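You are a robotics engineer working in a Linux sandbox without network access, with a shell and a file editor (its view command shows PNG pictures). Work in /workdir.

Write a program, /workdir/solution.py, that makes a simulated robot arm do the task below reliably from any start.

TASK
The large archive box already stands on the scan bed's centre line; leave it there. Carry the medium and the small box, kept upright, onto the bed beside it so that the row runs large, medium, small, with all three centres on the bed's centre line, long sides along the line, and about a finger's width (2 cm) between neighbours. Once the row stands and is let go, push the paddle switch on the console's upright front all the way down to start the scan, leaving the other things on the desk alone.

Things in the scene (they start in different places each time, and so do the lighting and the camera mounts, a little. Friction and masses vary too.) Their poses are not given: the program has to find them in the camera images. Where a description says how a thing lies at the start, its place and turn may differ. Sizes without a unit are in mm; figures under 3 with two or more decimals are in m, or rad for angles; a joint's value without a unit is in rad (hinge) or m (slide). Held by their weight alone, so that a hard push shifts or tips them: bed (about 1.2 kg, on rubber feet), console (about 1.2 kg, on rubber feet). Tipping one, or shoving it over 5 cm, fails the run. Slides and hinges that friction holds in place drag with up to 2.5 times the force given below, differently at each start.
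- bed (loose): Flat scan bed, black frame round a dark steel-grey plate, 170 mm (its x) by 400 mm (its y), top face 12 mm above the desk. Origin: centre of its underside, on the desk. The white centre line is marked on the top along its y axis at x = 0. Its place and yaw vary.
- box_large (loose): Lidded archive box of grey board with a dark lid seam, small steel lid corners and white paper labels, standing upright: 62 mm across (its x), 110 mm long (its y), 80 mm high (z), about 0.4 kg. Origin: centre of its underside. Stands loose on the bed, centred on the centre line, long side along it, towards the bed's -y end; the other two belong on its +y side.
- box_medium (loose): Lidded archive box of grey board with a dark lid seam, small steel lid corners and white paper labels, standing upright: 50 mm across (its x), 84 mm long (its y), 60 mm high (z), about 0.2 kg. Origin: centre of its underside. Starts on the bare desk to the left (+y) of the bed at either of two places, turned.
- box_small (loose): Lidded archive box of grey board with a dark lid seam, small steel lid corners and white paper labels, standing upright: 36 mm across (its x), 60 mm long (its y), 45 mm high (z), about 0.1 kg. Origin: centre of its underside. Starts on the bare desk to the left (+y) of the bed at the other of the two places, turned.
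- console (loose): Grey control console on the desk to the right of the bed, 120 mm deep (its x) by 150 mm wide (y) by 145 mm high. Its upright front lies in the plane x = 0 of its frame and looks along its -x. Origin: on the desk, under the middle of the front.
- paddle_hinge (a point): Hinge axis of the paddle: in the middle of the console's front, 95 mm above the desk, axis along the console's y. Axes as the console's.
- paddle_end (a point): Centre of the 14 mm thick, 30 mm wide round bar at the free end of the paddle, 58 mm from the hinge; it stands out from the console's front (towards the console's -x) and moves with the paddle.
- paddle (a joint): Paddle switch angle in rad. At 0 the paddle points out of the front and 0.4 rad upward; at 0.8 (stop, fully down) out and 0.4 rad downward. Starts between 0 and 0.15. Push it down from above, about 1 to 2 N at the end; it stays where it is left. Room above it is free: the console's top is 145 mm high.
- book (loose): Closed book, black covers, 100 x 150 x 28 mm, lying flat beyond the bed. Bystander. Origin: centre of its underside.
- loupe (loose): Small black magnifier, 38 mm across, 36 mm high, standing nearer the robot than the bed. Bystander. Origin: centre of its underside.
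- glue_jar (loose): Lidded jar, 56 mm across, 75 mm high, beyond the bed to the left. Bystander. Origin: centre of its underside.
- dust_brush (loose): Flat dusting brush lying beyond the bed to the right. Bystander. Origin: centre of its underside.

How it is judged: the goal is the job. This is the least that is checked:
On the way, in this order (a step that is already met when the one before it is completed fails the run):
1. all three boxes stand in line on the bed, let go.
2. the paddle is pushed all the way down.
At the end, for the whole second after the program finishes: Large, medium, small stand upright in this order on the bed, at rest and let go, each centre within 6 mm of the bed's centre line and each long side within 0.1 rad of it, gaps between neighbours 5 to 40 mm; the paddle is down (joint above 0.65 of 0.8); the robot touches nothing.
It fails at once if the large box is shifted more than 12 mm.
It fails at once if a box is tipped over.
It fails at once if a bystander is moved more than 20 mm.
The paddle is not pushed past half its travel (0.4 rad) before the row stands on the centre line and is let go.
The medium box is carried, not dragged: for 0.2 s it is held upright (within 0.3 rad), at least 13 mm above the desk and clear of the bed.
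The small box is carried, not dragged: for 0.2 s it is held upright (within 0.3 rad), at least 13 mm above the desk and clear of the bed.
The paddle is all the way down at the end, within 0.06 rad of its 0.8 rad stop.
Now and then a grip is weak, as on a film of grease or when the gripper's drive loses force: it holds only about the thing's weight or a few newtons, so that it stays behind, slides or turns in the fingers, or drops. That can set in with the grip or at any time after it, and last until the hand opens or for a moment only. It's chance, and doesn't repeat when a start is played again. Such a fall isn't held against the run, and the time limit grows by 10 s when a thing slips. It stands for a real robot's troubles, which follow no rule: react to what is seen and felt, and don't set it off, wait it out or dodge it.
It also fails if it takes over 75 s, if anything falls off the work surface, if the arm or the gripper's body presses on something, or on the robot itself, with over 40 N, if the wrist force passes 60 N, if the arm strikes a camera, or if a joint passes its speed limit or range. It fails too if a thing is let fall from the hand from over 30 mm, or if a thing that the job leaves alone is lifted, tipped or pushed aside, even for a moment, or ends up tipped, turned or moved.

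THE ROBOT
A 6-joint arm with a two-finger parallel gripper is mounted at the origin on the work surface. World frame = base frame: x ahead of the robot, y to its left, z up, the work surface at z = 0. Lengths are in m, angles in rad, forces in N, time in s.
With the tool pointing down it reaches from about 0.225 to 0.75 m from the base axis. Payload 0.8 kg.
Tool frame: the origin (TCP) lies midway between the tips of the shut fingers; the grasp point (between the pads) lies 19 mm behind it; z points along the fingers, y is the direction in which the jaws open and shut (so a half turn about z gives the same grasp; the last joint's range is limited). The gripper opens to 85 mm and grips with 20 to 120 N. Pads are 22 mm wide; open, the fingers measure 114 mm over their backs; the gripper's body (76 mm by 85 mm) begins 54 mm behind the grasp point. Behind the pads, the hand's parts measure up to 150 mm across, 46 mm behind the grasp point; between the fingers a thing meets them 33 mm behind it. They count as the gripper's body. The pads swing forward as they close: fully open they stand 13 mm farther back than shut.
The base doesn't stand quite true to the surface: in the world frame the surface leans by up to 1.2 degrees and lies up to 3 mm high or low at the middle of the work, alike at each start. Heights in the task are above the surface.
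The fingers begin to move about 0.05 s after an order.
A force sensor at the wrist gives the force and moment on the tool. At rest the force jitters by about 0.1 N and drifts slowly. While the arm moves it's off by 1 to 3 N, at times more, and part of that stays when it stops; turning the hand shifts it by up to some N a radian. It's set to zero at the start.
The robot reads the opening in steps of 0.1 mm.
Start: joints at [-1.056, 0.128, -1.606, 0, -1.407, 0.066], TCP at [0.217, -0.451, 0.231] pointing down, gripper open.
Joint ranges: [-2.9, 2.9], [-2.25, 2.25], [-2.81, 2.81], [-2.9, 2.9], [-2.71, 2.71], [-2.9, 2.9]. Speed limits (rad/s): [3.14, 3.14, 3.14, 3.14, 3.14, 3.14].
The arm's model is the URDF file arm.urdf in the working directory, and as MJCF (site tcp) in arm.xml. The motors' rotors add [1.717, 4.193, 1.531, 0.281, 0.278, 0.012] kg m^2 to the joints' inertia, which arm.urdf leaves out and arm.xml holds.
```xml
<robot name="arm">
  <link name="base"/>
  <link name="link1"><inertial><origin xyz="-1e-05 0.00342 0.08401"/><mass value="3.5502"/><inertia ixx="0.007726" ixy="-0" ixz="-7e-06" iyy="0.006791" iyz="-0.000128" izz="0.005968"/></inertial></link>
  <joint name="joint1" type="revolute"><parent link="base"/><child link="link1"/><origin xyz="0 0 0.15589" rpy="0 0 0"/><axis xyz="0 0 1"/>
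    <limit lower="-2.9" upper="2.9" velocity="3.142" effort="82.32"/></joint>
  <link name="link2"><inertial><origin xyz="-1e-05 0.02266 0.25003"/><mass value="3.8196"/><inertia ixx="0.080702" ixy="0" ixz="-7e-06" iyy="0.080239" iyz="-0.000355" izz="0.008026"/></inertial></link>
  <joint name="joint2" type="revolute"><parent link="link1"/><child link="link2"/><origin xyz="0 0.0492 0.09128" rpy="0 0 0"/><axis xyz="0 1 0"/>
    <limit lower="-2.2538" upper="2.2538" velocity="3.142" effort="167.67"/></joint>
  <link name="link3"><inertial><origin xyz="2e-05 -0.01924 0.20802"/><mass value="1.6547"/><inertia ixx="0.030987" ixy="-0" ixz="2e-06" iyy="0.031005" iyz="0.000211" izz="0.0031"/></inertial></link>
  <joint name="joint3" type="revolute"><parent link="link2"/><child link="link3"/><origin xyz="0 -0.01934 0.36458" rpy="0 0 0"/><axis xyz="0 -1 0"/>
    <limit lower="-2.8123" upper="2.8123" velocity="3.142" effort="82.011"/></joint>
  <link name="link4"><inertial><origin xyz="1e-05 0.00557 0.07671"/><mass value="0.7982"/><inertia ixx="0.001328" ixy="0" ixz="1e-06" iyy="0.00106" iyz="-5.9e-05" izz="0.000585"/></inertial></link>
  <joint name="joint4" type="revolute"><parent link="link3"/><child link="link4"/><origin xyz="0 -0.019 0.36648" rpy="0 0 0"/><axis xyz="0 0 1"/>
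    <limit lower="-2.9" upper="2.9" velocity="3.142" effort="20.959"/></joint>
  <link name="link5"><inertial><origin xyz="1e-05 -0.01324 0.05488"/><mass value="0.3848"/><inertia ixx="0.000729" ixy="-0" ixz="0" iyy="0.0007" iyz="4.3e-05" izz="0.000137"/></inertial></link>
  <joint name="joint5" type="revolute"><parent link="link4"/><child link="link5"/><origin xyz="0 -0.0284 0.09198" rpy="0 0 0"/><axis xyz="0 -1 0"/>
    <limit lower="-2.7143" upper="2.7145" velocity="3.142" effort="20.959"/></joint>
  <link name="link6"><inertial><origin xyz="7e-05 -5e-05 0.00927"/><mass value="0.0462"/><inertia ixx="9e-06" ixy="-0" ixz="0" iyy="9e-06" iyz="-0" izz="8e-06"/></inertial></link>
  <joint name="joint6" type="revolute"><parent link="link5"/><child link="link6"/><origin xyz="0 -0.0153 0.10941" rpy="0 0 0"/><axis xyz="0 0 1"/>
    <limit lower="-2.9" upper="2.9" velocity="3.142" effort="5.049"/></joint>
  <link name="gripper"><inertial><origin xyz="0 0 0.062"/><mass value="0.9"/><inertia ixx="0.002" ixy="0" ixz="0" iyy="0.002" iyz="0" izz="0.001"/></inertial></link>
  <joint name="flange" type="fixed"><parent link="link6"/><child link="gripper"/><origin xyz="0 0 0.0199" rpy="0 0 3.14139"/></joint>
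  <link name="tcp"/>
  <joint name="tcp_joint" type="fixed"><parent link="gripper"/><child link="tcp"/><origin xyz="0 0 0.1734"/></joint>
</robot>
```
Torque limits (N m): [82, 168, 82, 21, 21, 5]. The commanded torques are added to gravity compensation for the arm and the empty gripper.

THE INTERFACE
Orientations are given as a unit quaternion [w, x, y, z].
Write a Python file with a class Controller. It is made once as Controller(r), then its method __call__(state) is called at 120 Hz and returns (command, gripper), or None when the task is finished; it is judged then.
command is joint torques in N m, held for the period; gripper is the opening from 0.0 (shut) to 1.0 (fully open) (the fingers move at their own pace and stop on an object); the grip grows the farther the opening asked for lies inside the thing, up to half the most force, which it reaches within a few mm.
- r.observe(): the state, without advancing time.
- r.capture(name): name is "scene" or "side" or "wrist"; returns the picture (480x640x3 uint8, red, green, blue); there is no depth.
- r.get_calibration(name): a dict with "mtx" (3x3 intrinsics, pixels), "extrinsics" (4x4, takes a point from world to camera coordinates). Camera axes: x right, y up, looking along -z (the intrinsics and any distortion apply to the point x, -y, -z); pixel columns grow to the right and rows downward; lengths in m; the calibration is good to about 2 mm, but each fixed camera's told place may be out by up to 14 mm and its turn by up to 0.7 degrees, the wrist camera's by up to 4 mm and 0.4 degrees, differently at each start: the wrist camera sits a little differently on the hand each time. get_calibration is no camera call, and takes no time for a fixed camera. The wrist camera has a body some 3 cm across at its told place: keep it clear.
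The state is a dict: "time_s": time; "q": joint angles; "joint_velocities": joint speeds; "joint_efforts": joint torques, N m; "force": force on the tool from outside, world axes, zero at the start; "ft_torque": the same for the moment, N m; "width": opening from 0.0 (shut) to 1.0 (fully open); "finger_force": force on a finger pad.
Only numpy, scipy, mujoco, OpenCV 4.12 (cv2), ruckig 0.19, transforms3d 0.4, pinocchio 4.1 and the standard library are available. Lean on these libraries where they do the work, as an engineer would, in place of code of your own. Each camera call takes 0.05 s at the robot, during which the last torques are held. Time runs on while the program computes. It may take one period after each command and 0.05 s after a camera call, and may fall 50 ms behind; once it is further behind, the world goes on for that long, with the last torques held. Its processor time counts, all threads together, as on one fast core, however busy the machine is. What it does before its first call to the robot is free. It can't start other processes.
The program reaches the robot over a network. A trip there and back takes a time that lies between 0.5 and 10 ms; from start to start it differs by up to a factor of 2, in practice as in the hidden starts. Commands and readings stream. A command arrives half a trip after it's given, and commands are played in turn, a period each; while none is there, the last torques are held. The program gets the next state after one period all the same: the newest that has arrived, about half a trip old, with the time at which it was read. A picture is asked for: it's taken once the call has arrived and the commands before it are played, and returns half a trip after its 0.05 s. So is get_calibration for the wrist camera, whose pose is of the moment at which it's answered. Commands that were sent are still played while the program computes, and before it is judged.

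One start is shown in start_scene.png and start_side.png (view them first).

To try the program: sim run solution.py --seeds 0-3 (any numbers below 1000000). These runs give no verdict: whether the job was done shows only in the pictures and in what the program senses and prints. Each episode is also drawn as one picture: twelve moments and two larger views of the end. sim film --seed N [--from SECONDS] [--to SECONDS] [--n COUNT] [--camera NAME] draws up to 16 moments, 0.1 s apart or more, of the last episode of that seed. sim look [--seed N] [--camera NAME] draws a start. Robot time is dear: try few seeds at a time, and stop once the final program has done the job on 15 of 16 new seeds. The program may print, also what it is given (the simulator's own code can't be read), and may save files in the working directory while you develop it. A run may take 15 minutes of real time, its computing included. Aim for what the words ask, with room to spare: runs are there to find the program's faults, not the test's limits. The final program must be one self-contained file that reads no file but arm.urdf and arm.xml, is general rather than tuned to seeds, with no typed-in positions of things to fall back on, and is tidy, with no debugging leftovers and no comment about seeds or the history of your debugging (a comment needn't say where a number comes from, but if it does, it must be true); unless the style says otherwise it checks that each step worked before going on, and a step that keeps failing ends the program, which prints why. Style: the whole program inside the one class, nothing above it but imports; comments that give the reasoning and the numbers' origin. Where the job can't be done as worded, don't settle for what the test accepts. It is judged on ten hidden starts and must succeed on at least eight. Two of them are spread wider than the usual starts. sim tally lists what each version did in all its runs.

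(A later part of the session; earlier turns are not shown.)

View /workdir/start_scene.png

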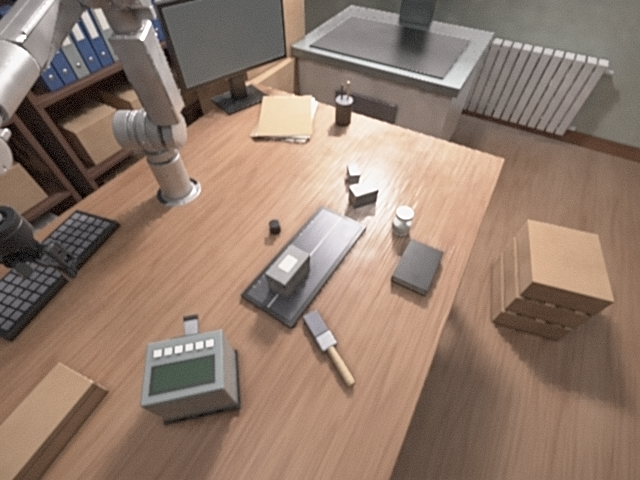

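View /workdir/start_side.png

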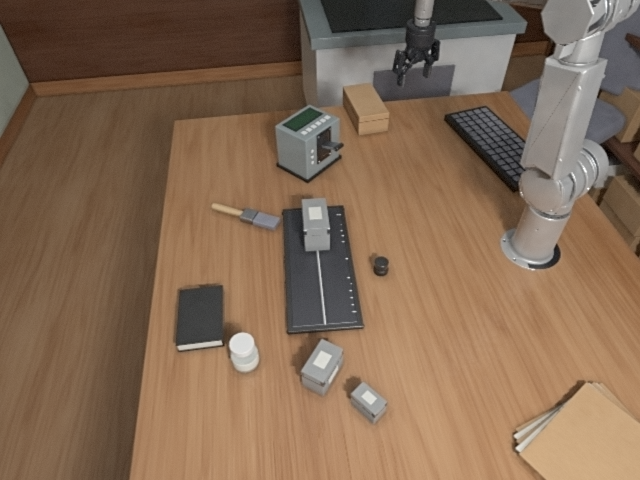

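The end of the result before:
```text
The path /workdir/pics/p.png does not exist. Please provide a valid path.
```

```bash
cd /workdir; sed -i "s/; t0=s.st\['time_s'\]/; yield; yield; t0=s.st['time_s']/" dev/survey2.py; rm data/sv1.pkl;  sim run dev/survey2.py --seeds 6-7 | grep -v '^    \['
python -c "
import sys; sys.path.insert(0,'dev')
from plot import *; import pickle
im=[]
for k in (1,2):
  L,V=pickle.load(open(f'data/sv{k}.pkl','rb')); L=np.array(L); im+=[cv2.resize(v['im'][:,:,::-1],(480,360),interpolation=cv2.INTER_AREA) for v in V if v['name']=='wrist']
t=L[:,0]; q,v,qd,vd,ad,tau,eff=[L[:,1+6*i:7+6*i] for i in range(7)]
plot('pics/p.png',t,[('vd',vd),('e123',(qd-1.5/120*vd-q)[:,:3]),('e456',(qd-1.5/120*vd-q)[:,3:]),('tau123',tau[:,:3]),('tau456',tau[:,3:]),('F',L[:,43:46])])
cv2.imwrite('pics/m.png',np.vstack([np.hstack(im[i*4:i*4+4]) for i in range(4)]))
"
```

View /workdir/pics/m.png

View /workdir/pics/p.png

```text
seed 6: ran (16.43 s, 0.67 s of it while the program computed)
  peaks (forces smoothed over 0.04 s; joint_speed as a share of its limit): {'wrist_N': 3.8, 'joint_speed': 0.63}
  printed:
    sv 2
seed 7: ran (15.58 s, 0.31 s of it while the program computed)
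  peaks (forces smoothed over 0.04 s; joint_speed as a share of its limit): {'wrist_N': 1.31, 'joint_speed': 0.62}
  printed:
    sv 1
seed 6 drawn, picture: /workdir/pics/film_8_6.png
seed 7 drawn, picture: /workdir/pics/film_8_7.png
2 run
```

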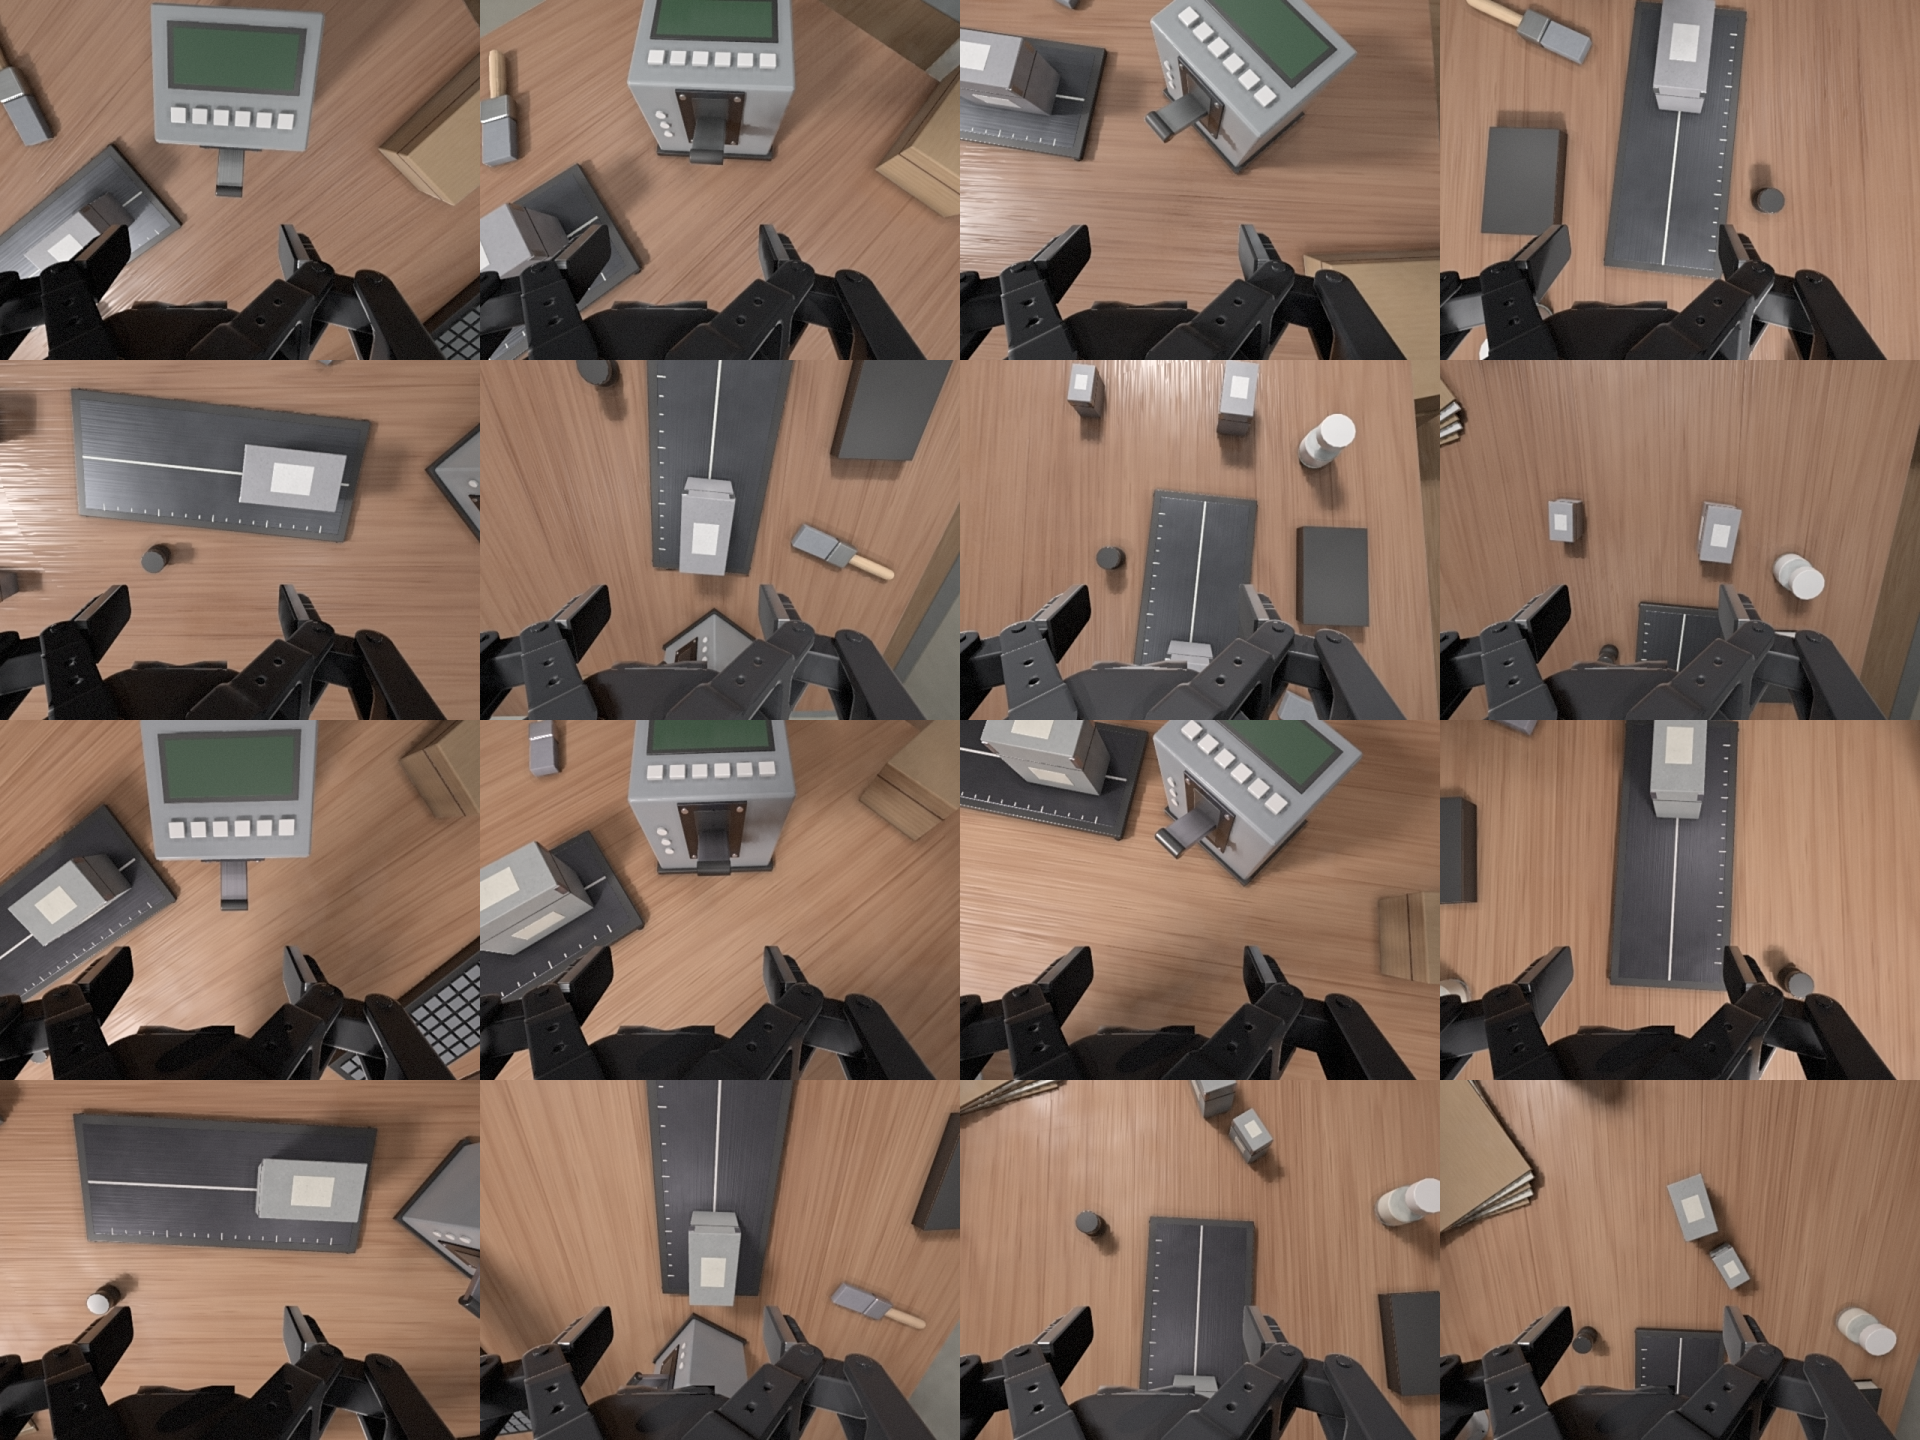

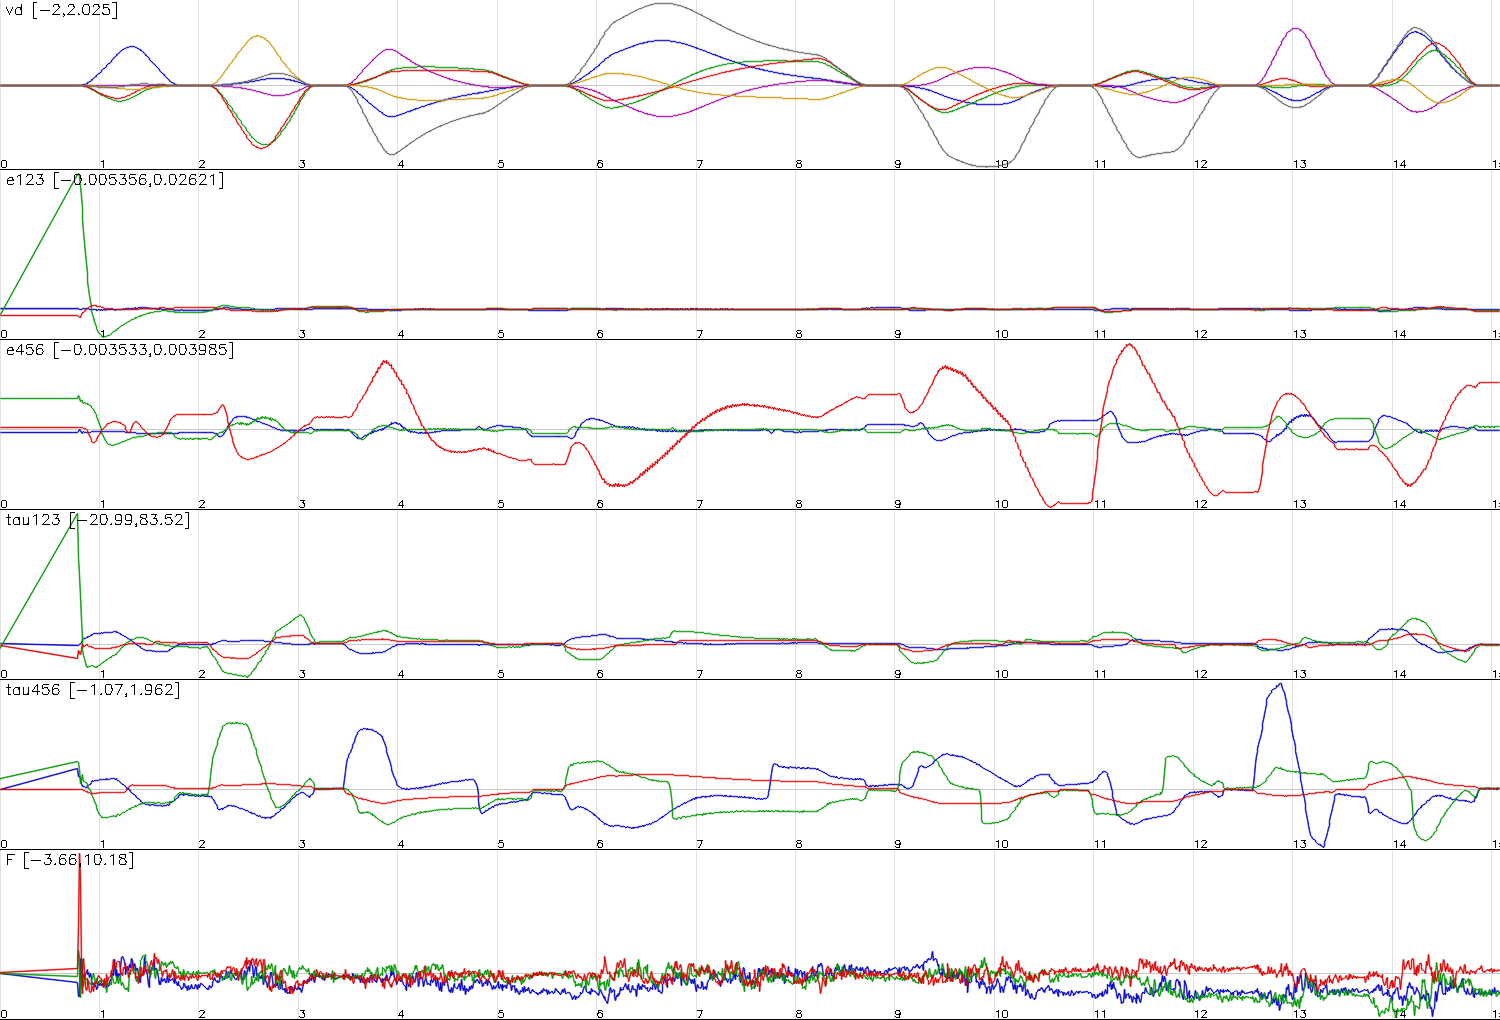

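```bash
cd /workdir; cat > dev/t2.py <<'E'
import sys,time; sys.path.insert(0,'dev')
from util import *; from vis import *
cv2.setNumThreads(1)
ims=[]
for k in (1,2):
  L,V=pickle.load(open(f'data/sv{k}.pkl','rb')); s=Vis(); W=[s.mkview(v) for v in V]
  s.build(**eval(sys.argv[1]))
  def S(i,*a):
    r=s.search(W[i],*a); print(i,a[0],r); return r[1]
  s.pose['bed']=S(0,'bed',(.5,0),.3,0,np.arange(-.8,.8,.03),.004)
  s.pose['console']=S(0,'console',(.45,-.35),.25,0,np.arange(-3.14,3.14,.1),.003)
  s.pose['bed']=S(6,'bed',s.pose['bed'][:2],.04,0,s.pose['bed'][5]+np.arange(-.1,.1,.015),.002)
  s.pose['large']=S(6,'large',s.pose['bed'][:2],.2,.012,s.pose['bed'][5]+np.arange(-.1,.1,.05),.002)
  for n in ('medium','small'): s.pose[n]=S(9,n,(.48,.3),.28,0,np.arange(-1.57,1.57,.1),.002)
  s.pose['console']=S(2,'console',s.pose['console'][:2],.04,0,s.pose['console'][5]+np.arange(-.2,.2,.03),.002)
  print(s.fit(W[2:],list(s.pose),[.05,.05,0,0,0,.5],True,(10,6,3,2)))
  print(s.mount,s.desk,s.pose); print(s.sd.reshape(-1,6)[-2:])
  R={}
  for (v,n,p,uv,nr,_),e in zip(s.obs,s.err):
    E=s.edges[n]; T=s.camera(v)@s.frame(s.pose[n])
    for pp,ee,nn in zip(p,e,nr):
      r=E[np.argmin(np.abs(E[:,:3]-pp).sum(1))]; sc=(np.diff(s.project(v.K,T,np.array([pp,pp+1e-3*r[3:6]])),axis=0)[0]@nn)
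      R.setdefault((n,int(r[6]),int(r[3]),int(r[4])),[]).append(-ee/sc)
  for kk in sorted(R): print(kk,len(R[kk]),'outward mm %.2f'%np.median(R[kk]),'sd %.2f'%np.std(R[kk]))
  c=s.pose['console']; top,_=s.rectify(W[2],W[2].img,(*(s.frame(c)@[.04,0,0,1])[:2],.145),c[5],.00025,900)
  ims.append(np.hstack([top[:,:,::-1].astype(np.uint8),s.draw(W[4],3)[:900,500:1400]]))
  pickle.dump((s.mount,s.desk,s.pose),open(f'data/fit{k}.pkl','wb'))
cv2.imwrite('pics/m.png',np.vstack(ims))
E
python dev/t2.py '{}'
```

View /workdir/pics/m.png

```text
0 bed (0.6209796667098999, array([ 0.5632, -0.0472,  0.    ,  0.    ,  0.    , -0.11  ]))
0 console (0.5817145705223083, array([ 0.5102, -0.4131,  0.    ,  0.    ,  0.    , -0.74  ]))
6 bed (0.5883373022079468, array([ 0.5586, -0.0528,  0.    ,  0.    ,  0.    , -0.105 ]))
6 large (0.7474948763847351, array([ 0.5494, -0.1403,  0.012 ,  0.    ,  0.    , -0.105 ]))
9 medium (0.7092596292495728, array([ 0.6296,  0.2966,  0.    ,  0.    ,  0.    , -0.17  ]))
9 small (0.707817792892456, array([ 0.3866,  0.3126,  0.    ,  0.    ,  0.    , -0.07  ]))
2 console (0.6889781951904297, array([ 0.5091, -0.4032,  0.    ,  0.    ,  0.    , -0.82  ]))
[('bed', 26, 0.65, 0.39), ('console', 278, 0.46, 0.9), ('console', 189, 0.51, 0.52), ('bed', 47, 0.38, 0.56), ('console', 152, 0.35, 0.39), ('large', 43, 0.6, 0.33), ('bed', 118, 0.68, 0.24), ('large', 90, 0.74, 0.45), ('bed', 180, 0.68, 0.35), ('large', 107, 0.78, 0.27), ('bed', 121, 0.6, 0.31), ('large', 104, 0.79, 0.31), ('bed', 69, 0.62, 0.37), ('medium', 49, 0.78, 0.26), ('small', 41, 0.78, 0.2), ('medium', 61, 0.87, 0.18), ('small', 44, 0.86, 0.23)]
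[-0.0017 -0.0022  0.0025 -0.0071 -0.0008 -0.003 ] [ 0.      0.      0.0083 -0.0054  0.0111  0.    ] {'bed': array([ 0.5599, -0.0533,  0.    ,  0.    ,  0.    , -0.1107]), 'console': array([ 0.5062, -0.4065,  0.    ,  0.    ,  0.    , -0.8016]), 'large': array([ 0.5499, -0.143 ,  0.012 ,  0.    ,  0.    , -0.1094]), 'medium': array([ 0.6303,  0.2958,  0.    ,  0.    ,  0.    , -0.1358]), 'small': array([ 0.3889,  0.3142,  0.    ,  0.    ,  0.    , -0.108 ])}
[[0.0004 0.0004 0.0004 0.0011 0.0012 0.0006]
 [0.     0.     0.0012 0.0005 0.0022 0.    ]]
('bed', 0, -1, 0) 86 outward mm 0.17 sd 0.60
('bed', 0, 0, -1) 45 outward mm -0.23 sd 0.79
('bed', 0, 0, 1) 55 outward mm -0.67 sd 1.09
('bed', 0, 1, 0) 105 outward mm 0.26 sd 0.79
('bed', 1, -1, 0) 63 outward mm -0.19 sd 0.46
('bed', 1, 1, 0) 59 outward mm -0.38 sd 0.34
('console', -1, -1, 0) 30 outward mm -1.16 sd 0.13
('console', -1, 0, -1) 40 outward mm 1.13 sd 0.61
('console', -1, 0, 1) 26 outward mm 0.17 sd 0.29
('console', -1, 1, 0) 5 outward mm 1.41 sd 0.03
('console', 0, -1, 0) 30 outward mm 0.29 sd 0.21
('console', 0, 0, -1) 57 outward mm -0.57 sd 0.42
('console', 0, 0, 1) 63 outward mm -0.19 sd 0.20
('console', 0, 1, 0) 22 outward mm -0.56 sd 0.57
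('console', 1, -1, 0) 54 outward mm 0.06 sd 0.54
('console', 1, 0, -1) 47 outward mm 0.18 sd 0.79
('console', 1, 0, 1) 42 outward mm 0.42 sd 0.82
('console', 1, 1, 0) 18 outward mm 0.16 sd 0.10
('large', 0, -1, 0) 81 outward mm 0.19 sd 0.15
('large', 0, 0, -1) 27 outward mm 0.14 sd 0.21
('large', 0, 1, 0) 97 outward mm 0.18 sd 0.23
('large', 1, -1, 0) 37 outward mm -1.40 sd 0.21
('large', 1, 0, -1) 24 outward mm 0.58 sd 0.39
('large', 1, 0, 1) 24 outward mm 0.34 sd 0.27
('large', 1, 1, 0) 42 outward mm -1.27 sd 0.30
('medium', 0, 0, -1) 12 outward mm -0.22 sd 0.18
('medium', 0, 1, 0) 42 outward mm 0.05 sd 0.59
('medium', 1, -1, 0) 16 outward mm -1.86 sd 0.19
('medium', 1, 0, -1) 12 outward mm 0.02 sd 0.22
('medium', 1, 0, 1) 12 outward mm -0.24 sd 0.16
('medium', 1, 1, 0) 16 outward mm -0.49 sd 0.20
('small', 0, -1, 0) 30 outward mm 0.00 sd 0.18
('small', 0, 0, -1) 9 outward mm -0.45 sd 0.17
('small', 0, 0, 1) 6 outward mm -1.25 sd 0.26
('small', 1, -1, 0) 12 outward mm -0.25 sd 0.19
('small', 1, 0, -1) 8 outward mm 0.01 sd 0.19
('small', 1, 0, 1) 8 outward mm -0.05 sd 0.30
('small', 1, 1, 0) 12 outward mm -1.55 sd 0.28
0 bed (0.6117091774940491, array([ 0.465 ,  0.0218,  0.    ,  0.    ,  0.    , -0.05  ]))
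0 console (0.6048406362533569, array([ 0.3772, -0.3071,  0.    ,  0.    ,  0.    , -0.64  ]))
6 bed (0.6281825304031372, array([ 0.4645,  0.0098,  0.    ,  0.    ,  0.    , -0.045 ]))
6 large (0.7079197764396667, array([ 0.4599, -0.0921,  0.012 ,  0.    ,  0.    , -0.045 ]))
9 medium (0.7207179069519043, array([0.489 , 0.4342, 0.    , 0.    , 0.    , 0.33  ]))
9 small (0.7105923891067505, array([0.5518, 0.3397, 0.    , 0.    , 0.    , 0.53  ]))
2 console (0.6291239857673645, array([ 0.3812, -0.305 ,  0.    ,  0.    ,  0.    , -0.63  ]))
[('bed', 60, 0.22, 0.63), ('console', 247, 0.6, 0.6), ('large', 75, 0.49, 1.36), ('bed', 35, 0.17, 1.93), ('console', 167, 0.56, 0.47), ('large', 39, 0.13, 1.28), ('bed', 45, 0.38, 0.64), ('console', 129, 0.52, 0.37), ('large', 24, 0.04, 1.68), ('bed', 97, 0.58, 0.35), ('large', 79, 0.72, 0.39), ('bed', 180, 0.71, 0.31), ('large', 107, 0.79, 0.31), ('bed', 94, 0.62, 0.35), ('large', 83, 0.73, 0.27), ('bed', 67, 0.91, 0.29), ('small', 44, 0.89, 0.17), ('medium', 94, 0.9, 0.24), ('small', 44, 1.0, 0.2)]
[ 0.0019 -0.0015  0.0009 -0.0053 -0.0065 -0.0022] [ 0.      0.      0.0091 -0.0106  0.0109  0.    ] {'bed': array([ 0.4652,  0.0074,  0.    ,  0.    ,  0.    , -0.0504]), 'console': array([ 0.3795, -0.3071,  0.    ,  0.    ,  0.    , -0.6134]), 'large': array([ 0.46  , -0.0931,  0.012 ,  0.    ,  0.    , -0.0514]), 'medium': array([0.4892, 0.4333, 0.    , 0.    , 0.    , 0.3312]), 'small': array([0.5532, 0.3386, 0.    , 0.    , 0.    , 0.5474])}
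[[0.0004 0.0004 0.0003 0.0013 0.0011 0.0006]
 [0.     0.     0.0015 0.0008 0.0032 0.    ]]
('bed', 0, -1, 0) 93 outward mm -0.16 sd 0.53
('bed', 0, 0, -1) 22 outward mm -0.79 sd 0.96
('bed', 0, 0, 1) 60 outward mm -0.12 sd 0.33
('bed', 0, 1, 0) 76 outward mm -1.02 sd 1.09
('bed', 1, -1, 0) 70 outward mm -0.22 sd 0.26
('bed', 1, 1, 0) 84 outward mm -0.36 sd 0.93
('console', -1, -1, 0) 85 outward mm -0.19 sd 0.25
('console', -1, 0, -1) 37 outward mm -0.20 sd 0.11
('console', -1, 0, 1) 25 outward mm 0.00 sd 0.14
('console', -1, 1, 0) 40 outward mm 0.35 sd 0.55
('console', 0, -1, 0) 30 outward mm 0.82 sd 0.32
('console', 0, 0, -1) 20 outward mm -0.55 sd 0.45
('console', 0, 0, 1) 56 outward mm -0.45 sd 0.35
('console', 1, -1, 0) 30 outward mm 1.45 sd 0.16
('console', 1, 0, -1) 34 outward mm -0.01 sd 0.83
('console', 1, 0, 1) 34 outward mm 0.01 sd 0.86
('console', 1, 1, 0) 52 outward mm -0.32 sd 0.27
('large', 0, -1, 0) 71 outward mm 0.16 sd 0.16
('large', 0, 0, -1) 15 outward mm 0.26 sd 0.10
('large', 0, 0, 1) 15 outward mm 0.87 sd 0.13
('large', 0, 1, 0) 110 outward mm 0.06 sd 0.40
('large', 1, -1, 0) 65 outward mm -1.52 sd 0.21
('large', 1, 0, -1) 33 outward mm 0.26 sd 1.08
('large', 1, 0, 1) 33 outward mm 0.26 sd 0.79
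('large', 1, 1, 0) 51 outward mm -1.50 sd 0.19
('medium', 0, -1, 0) 21 outward mm -0.29 sd 0.29
('medium', 0, 0, -1) 12 outward mm 0.01 sd 0.25
('medium', 0, 0, 1) 12 outward mm 0.03 sd 0.20
('medium', 0, 1, 0) 21 outward mm -0.36 sd 0.21
('medium', 1, -1, 0) 8 outward mm -1.02 sd 0.10
('medium', 1, 0, -1) 6 outward mm 0.06 sd 0.09
('medium', 1, 0, 1) 6 outward mm 0.04 sd 0.15
('medium', 1, 1, 0) 8 outward mm -1.36 sd 0.11
('small', 0, 0, -1) 9 outward mm -0.02 sd 0.21
('small', 0, 0, 1) 9 outward mm -0.17 sd 0.13
('small', 0, 1, 0) 30 outward mm -0.00 sd 0.15
('small', 1, -1, 0) 12 outward mm -1.06 sd 0.29
('small', 1, 0, -1) 8 outward mm 0.04 sd 0.30
('small', 1, 0, 1) 8 outward mm 0.22 sd 0.14
('small', 1, 1, 0) 12 outward mm -0.50 sd 0.34
```

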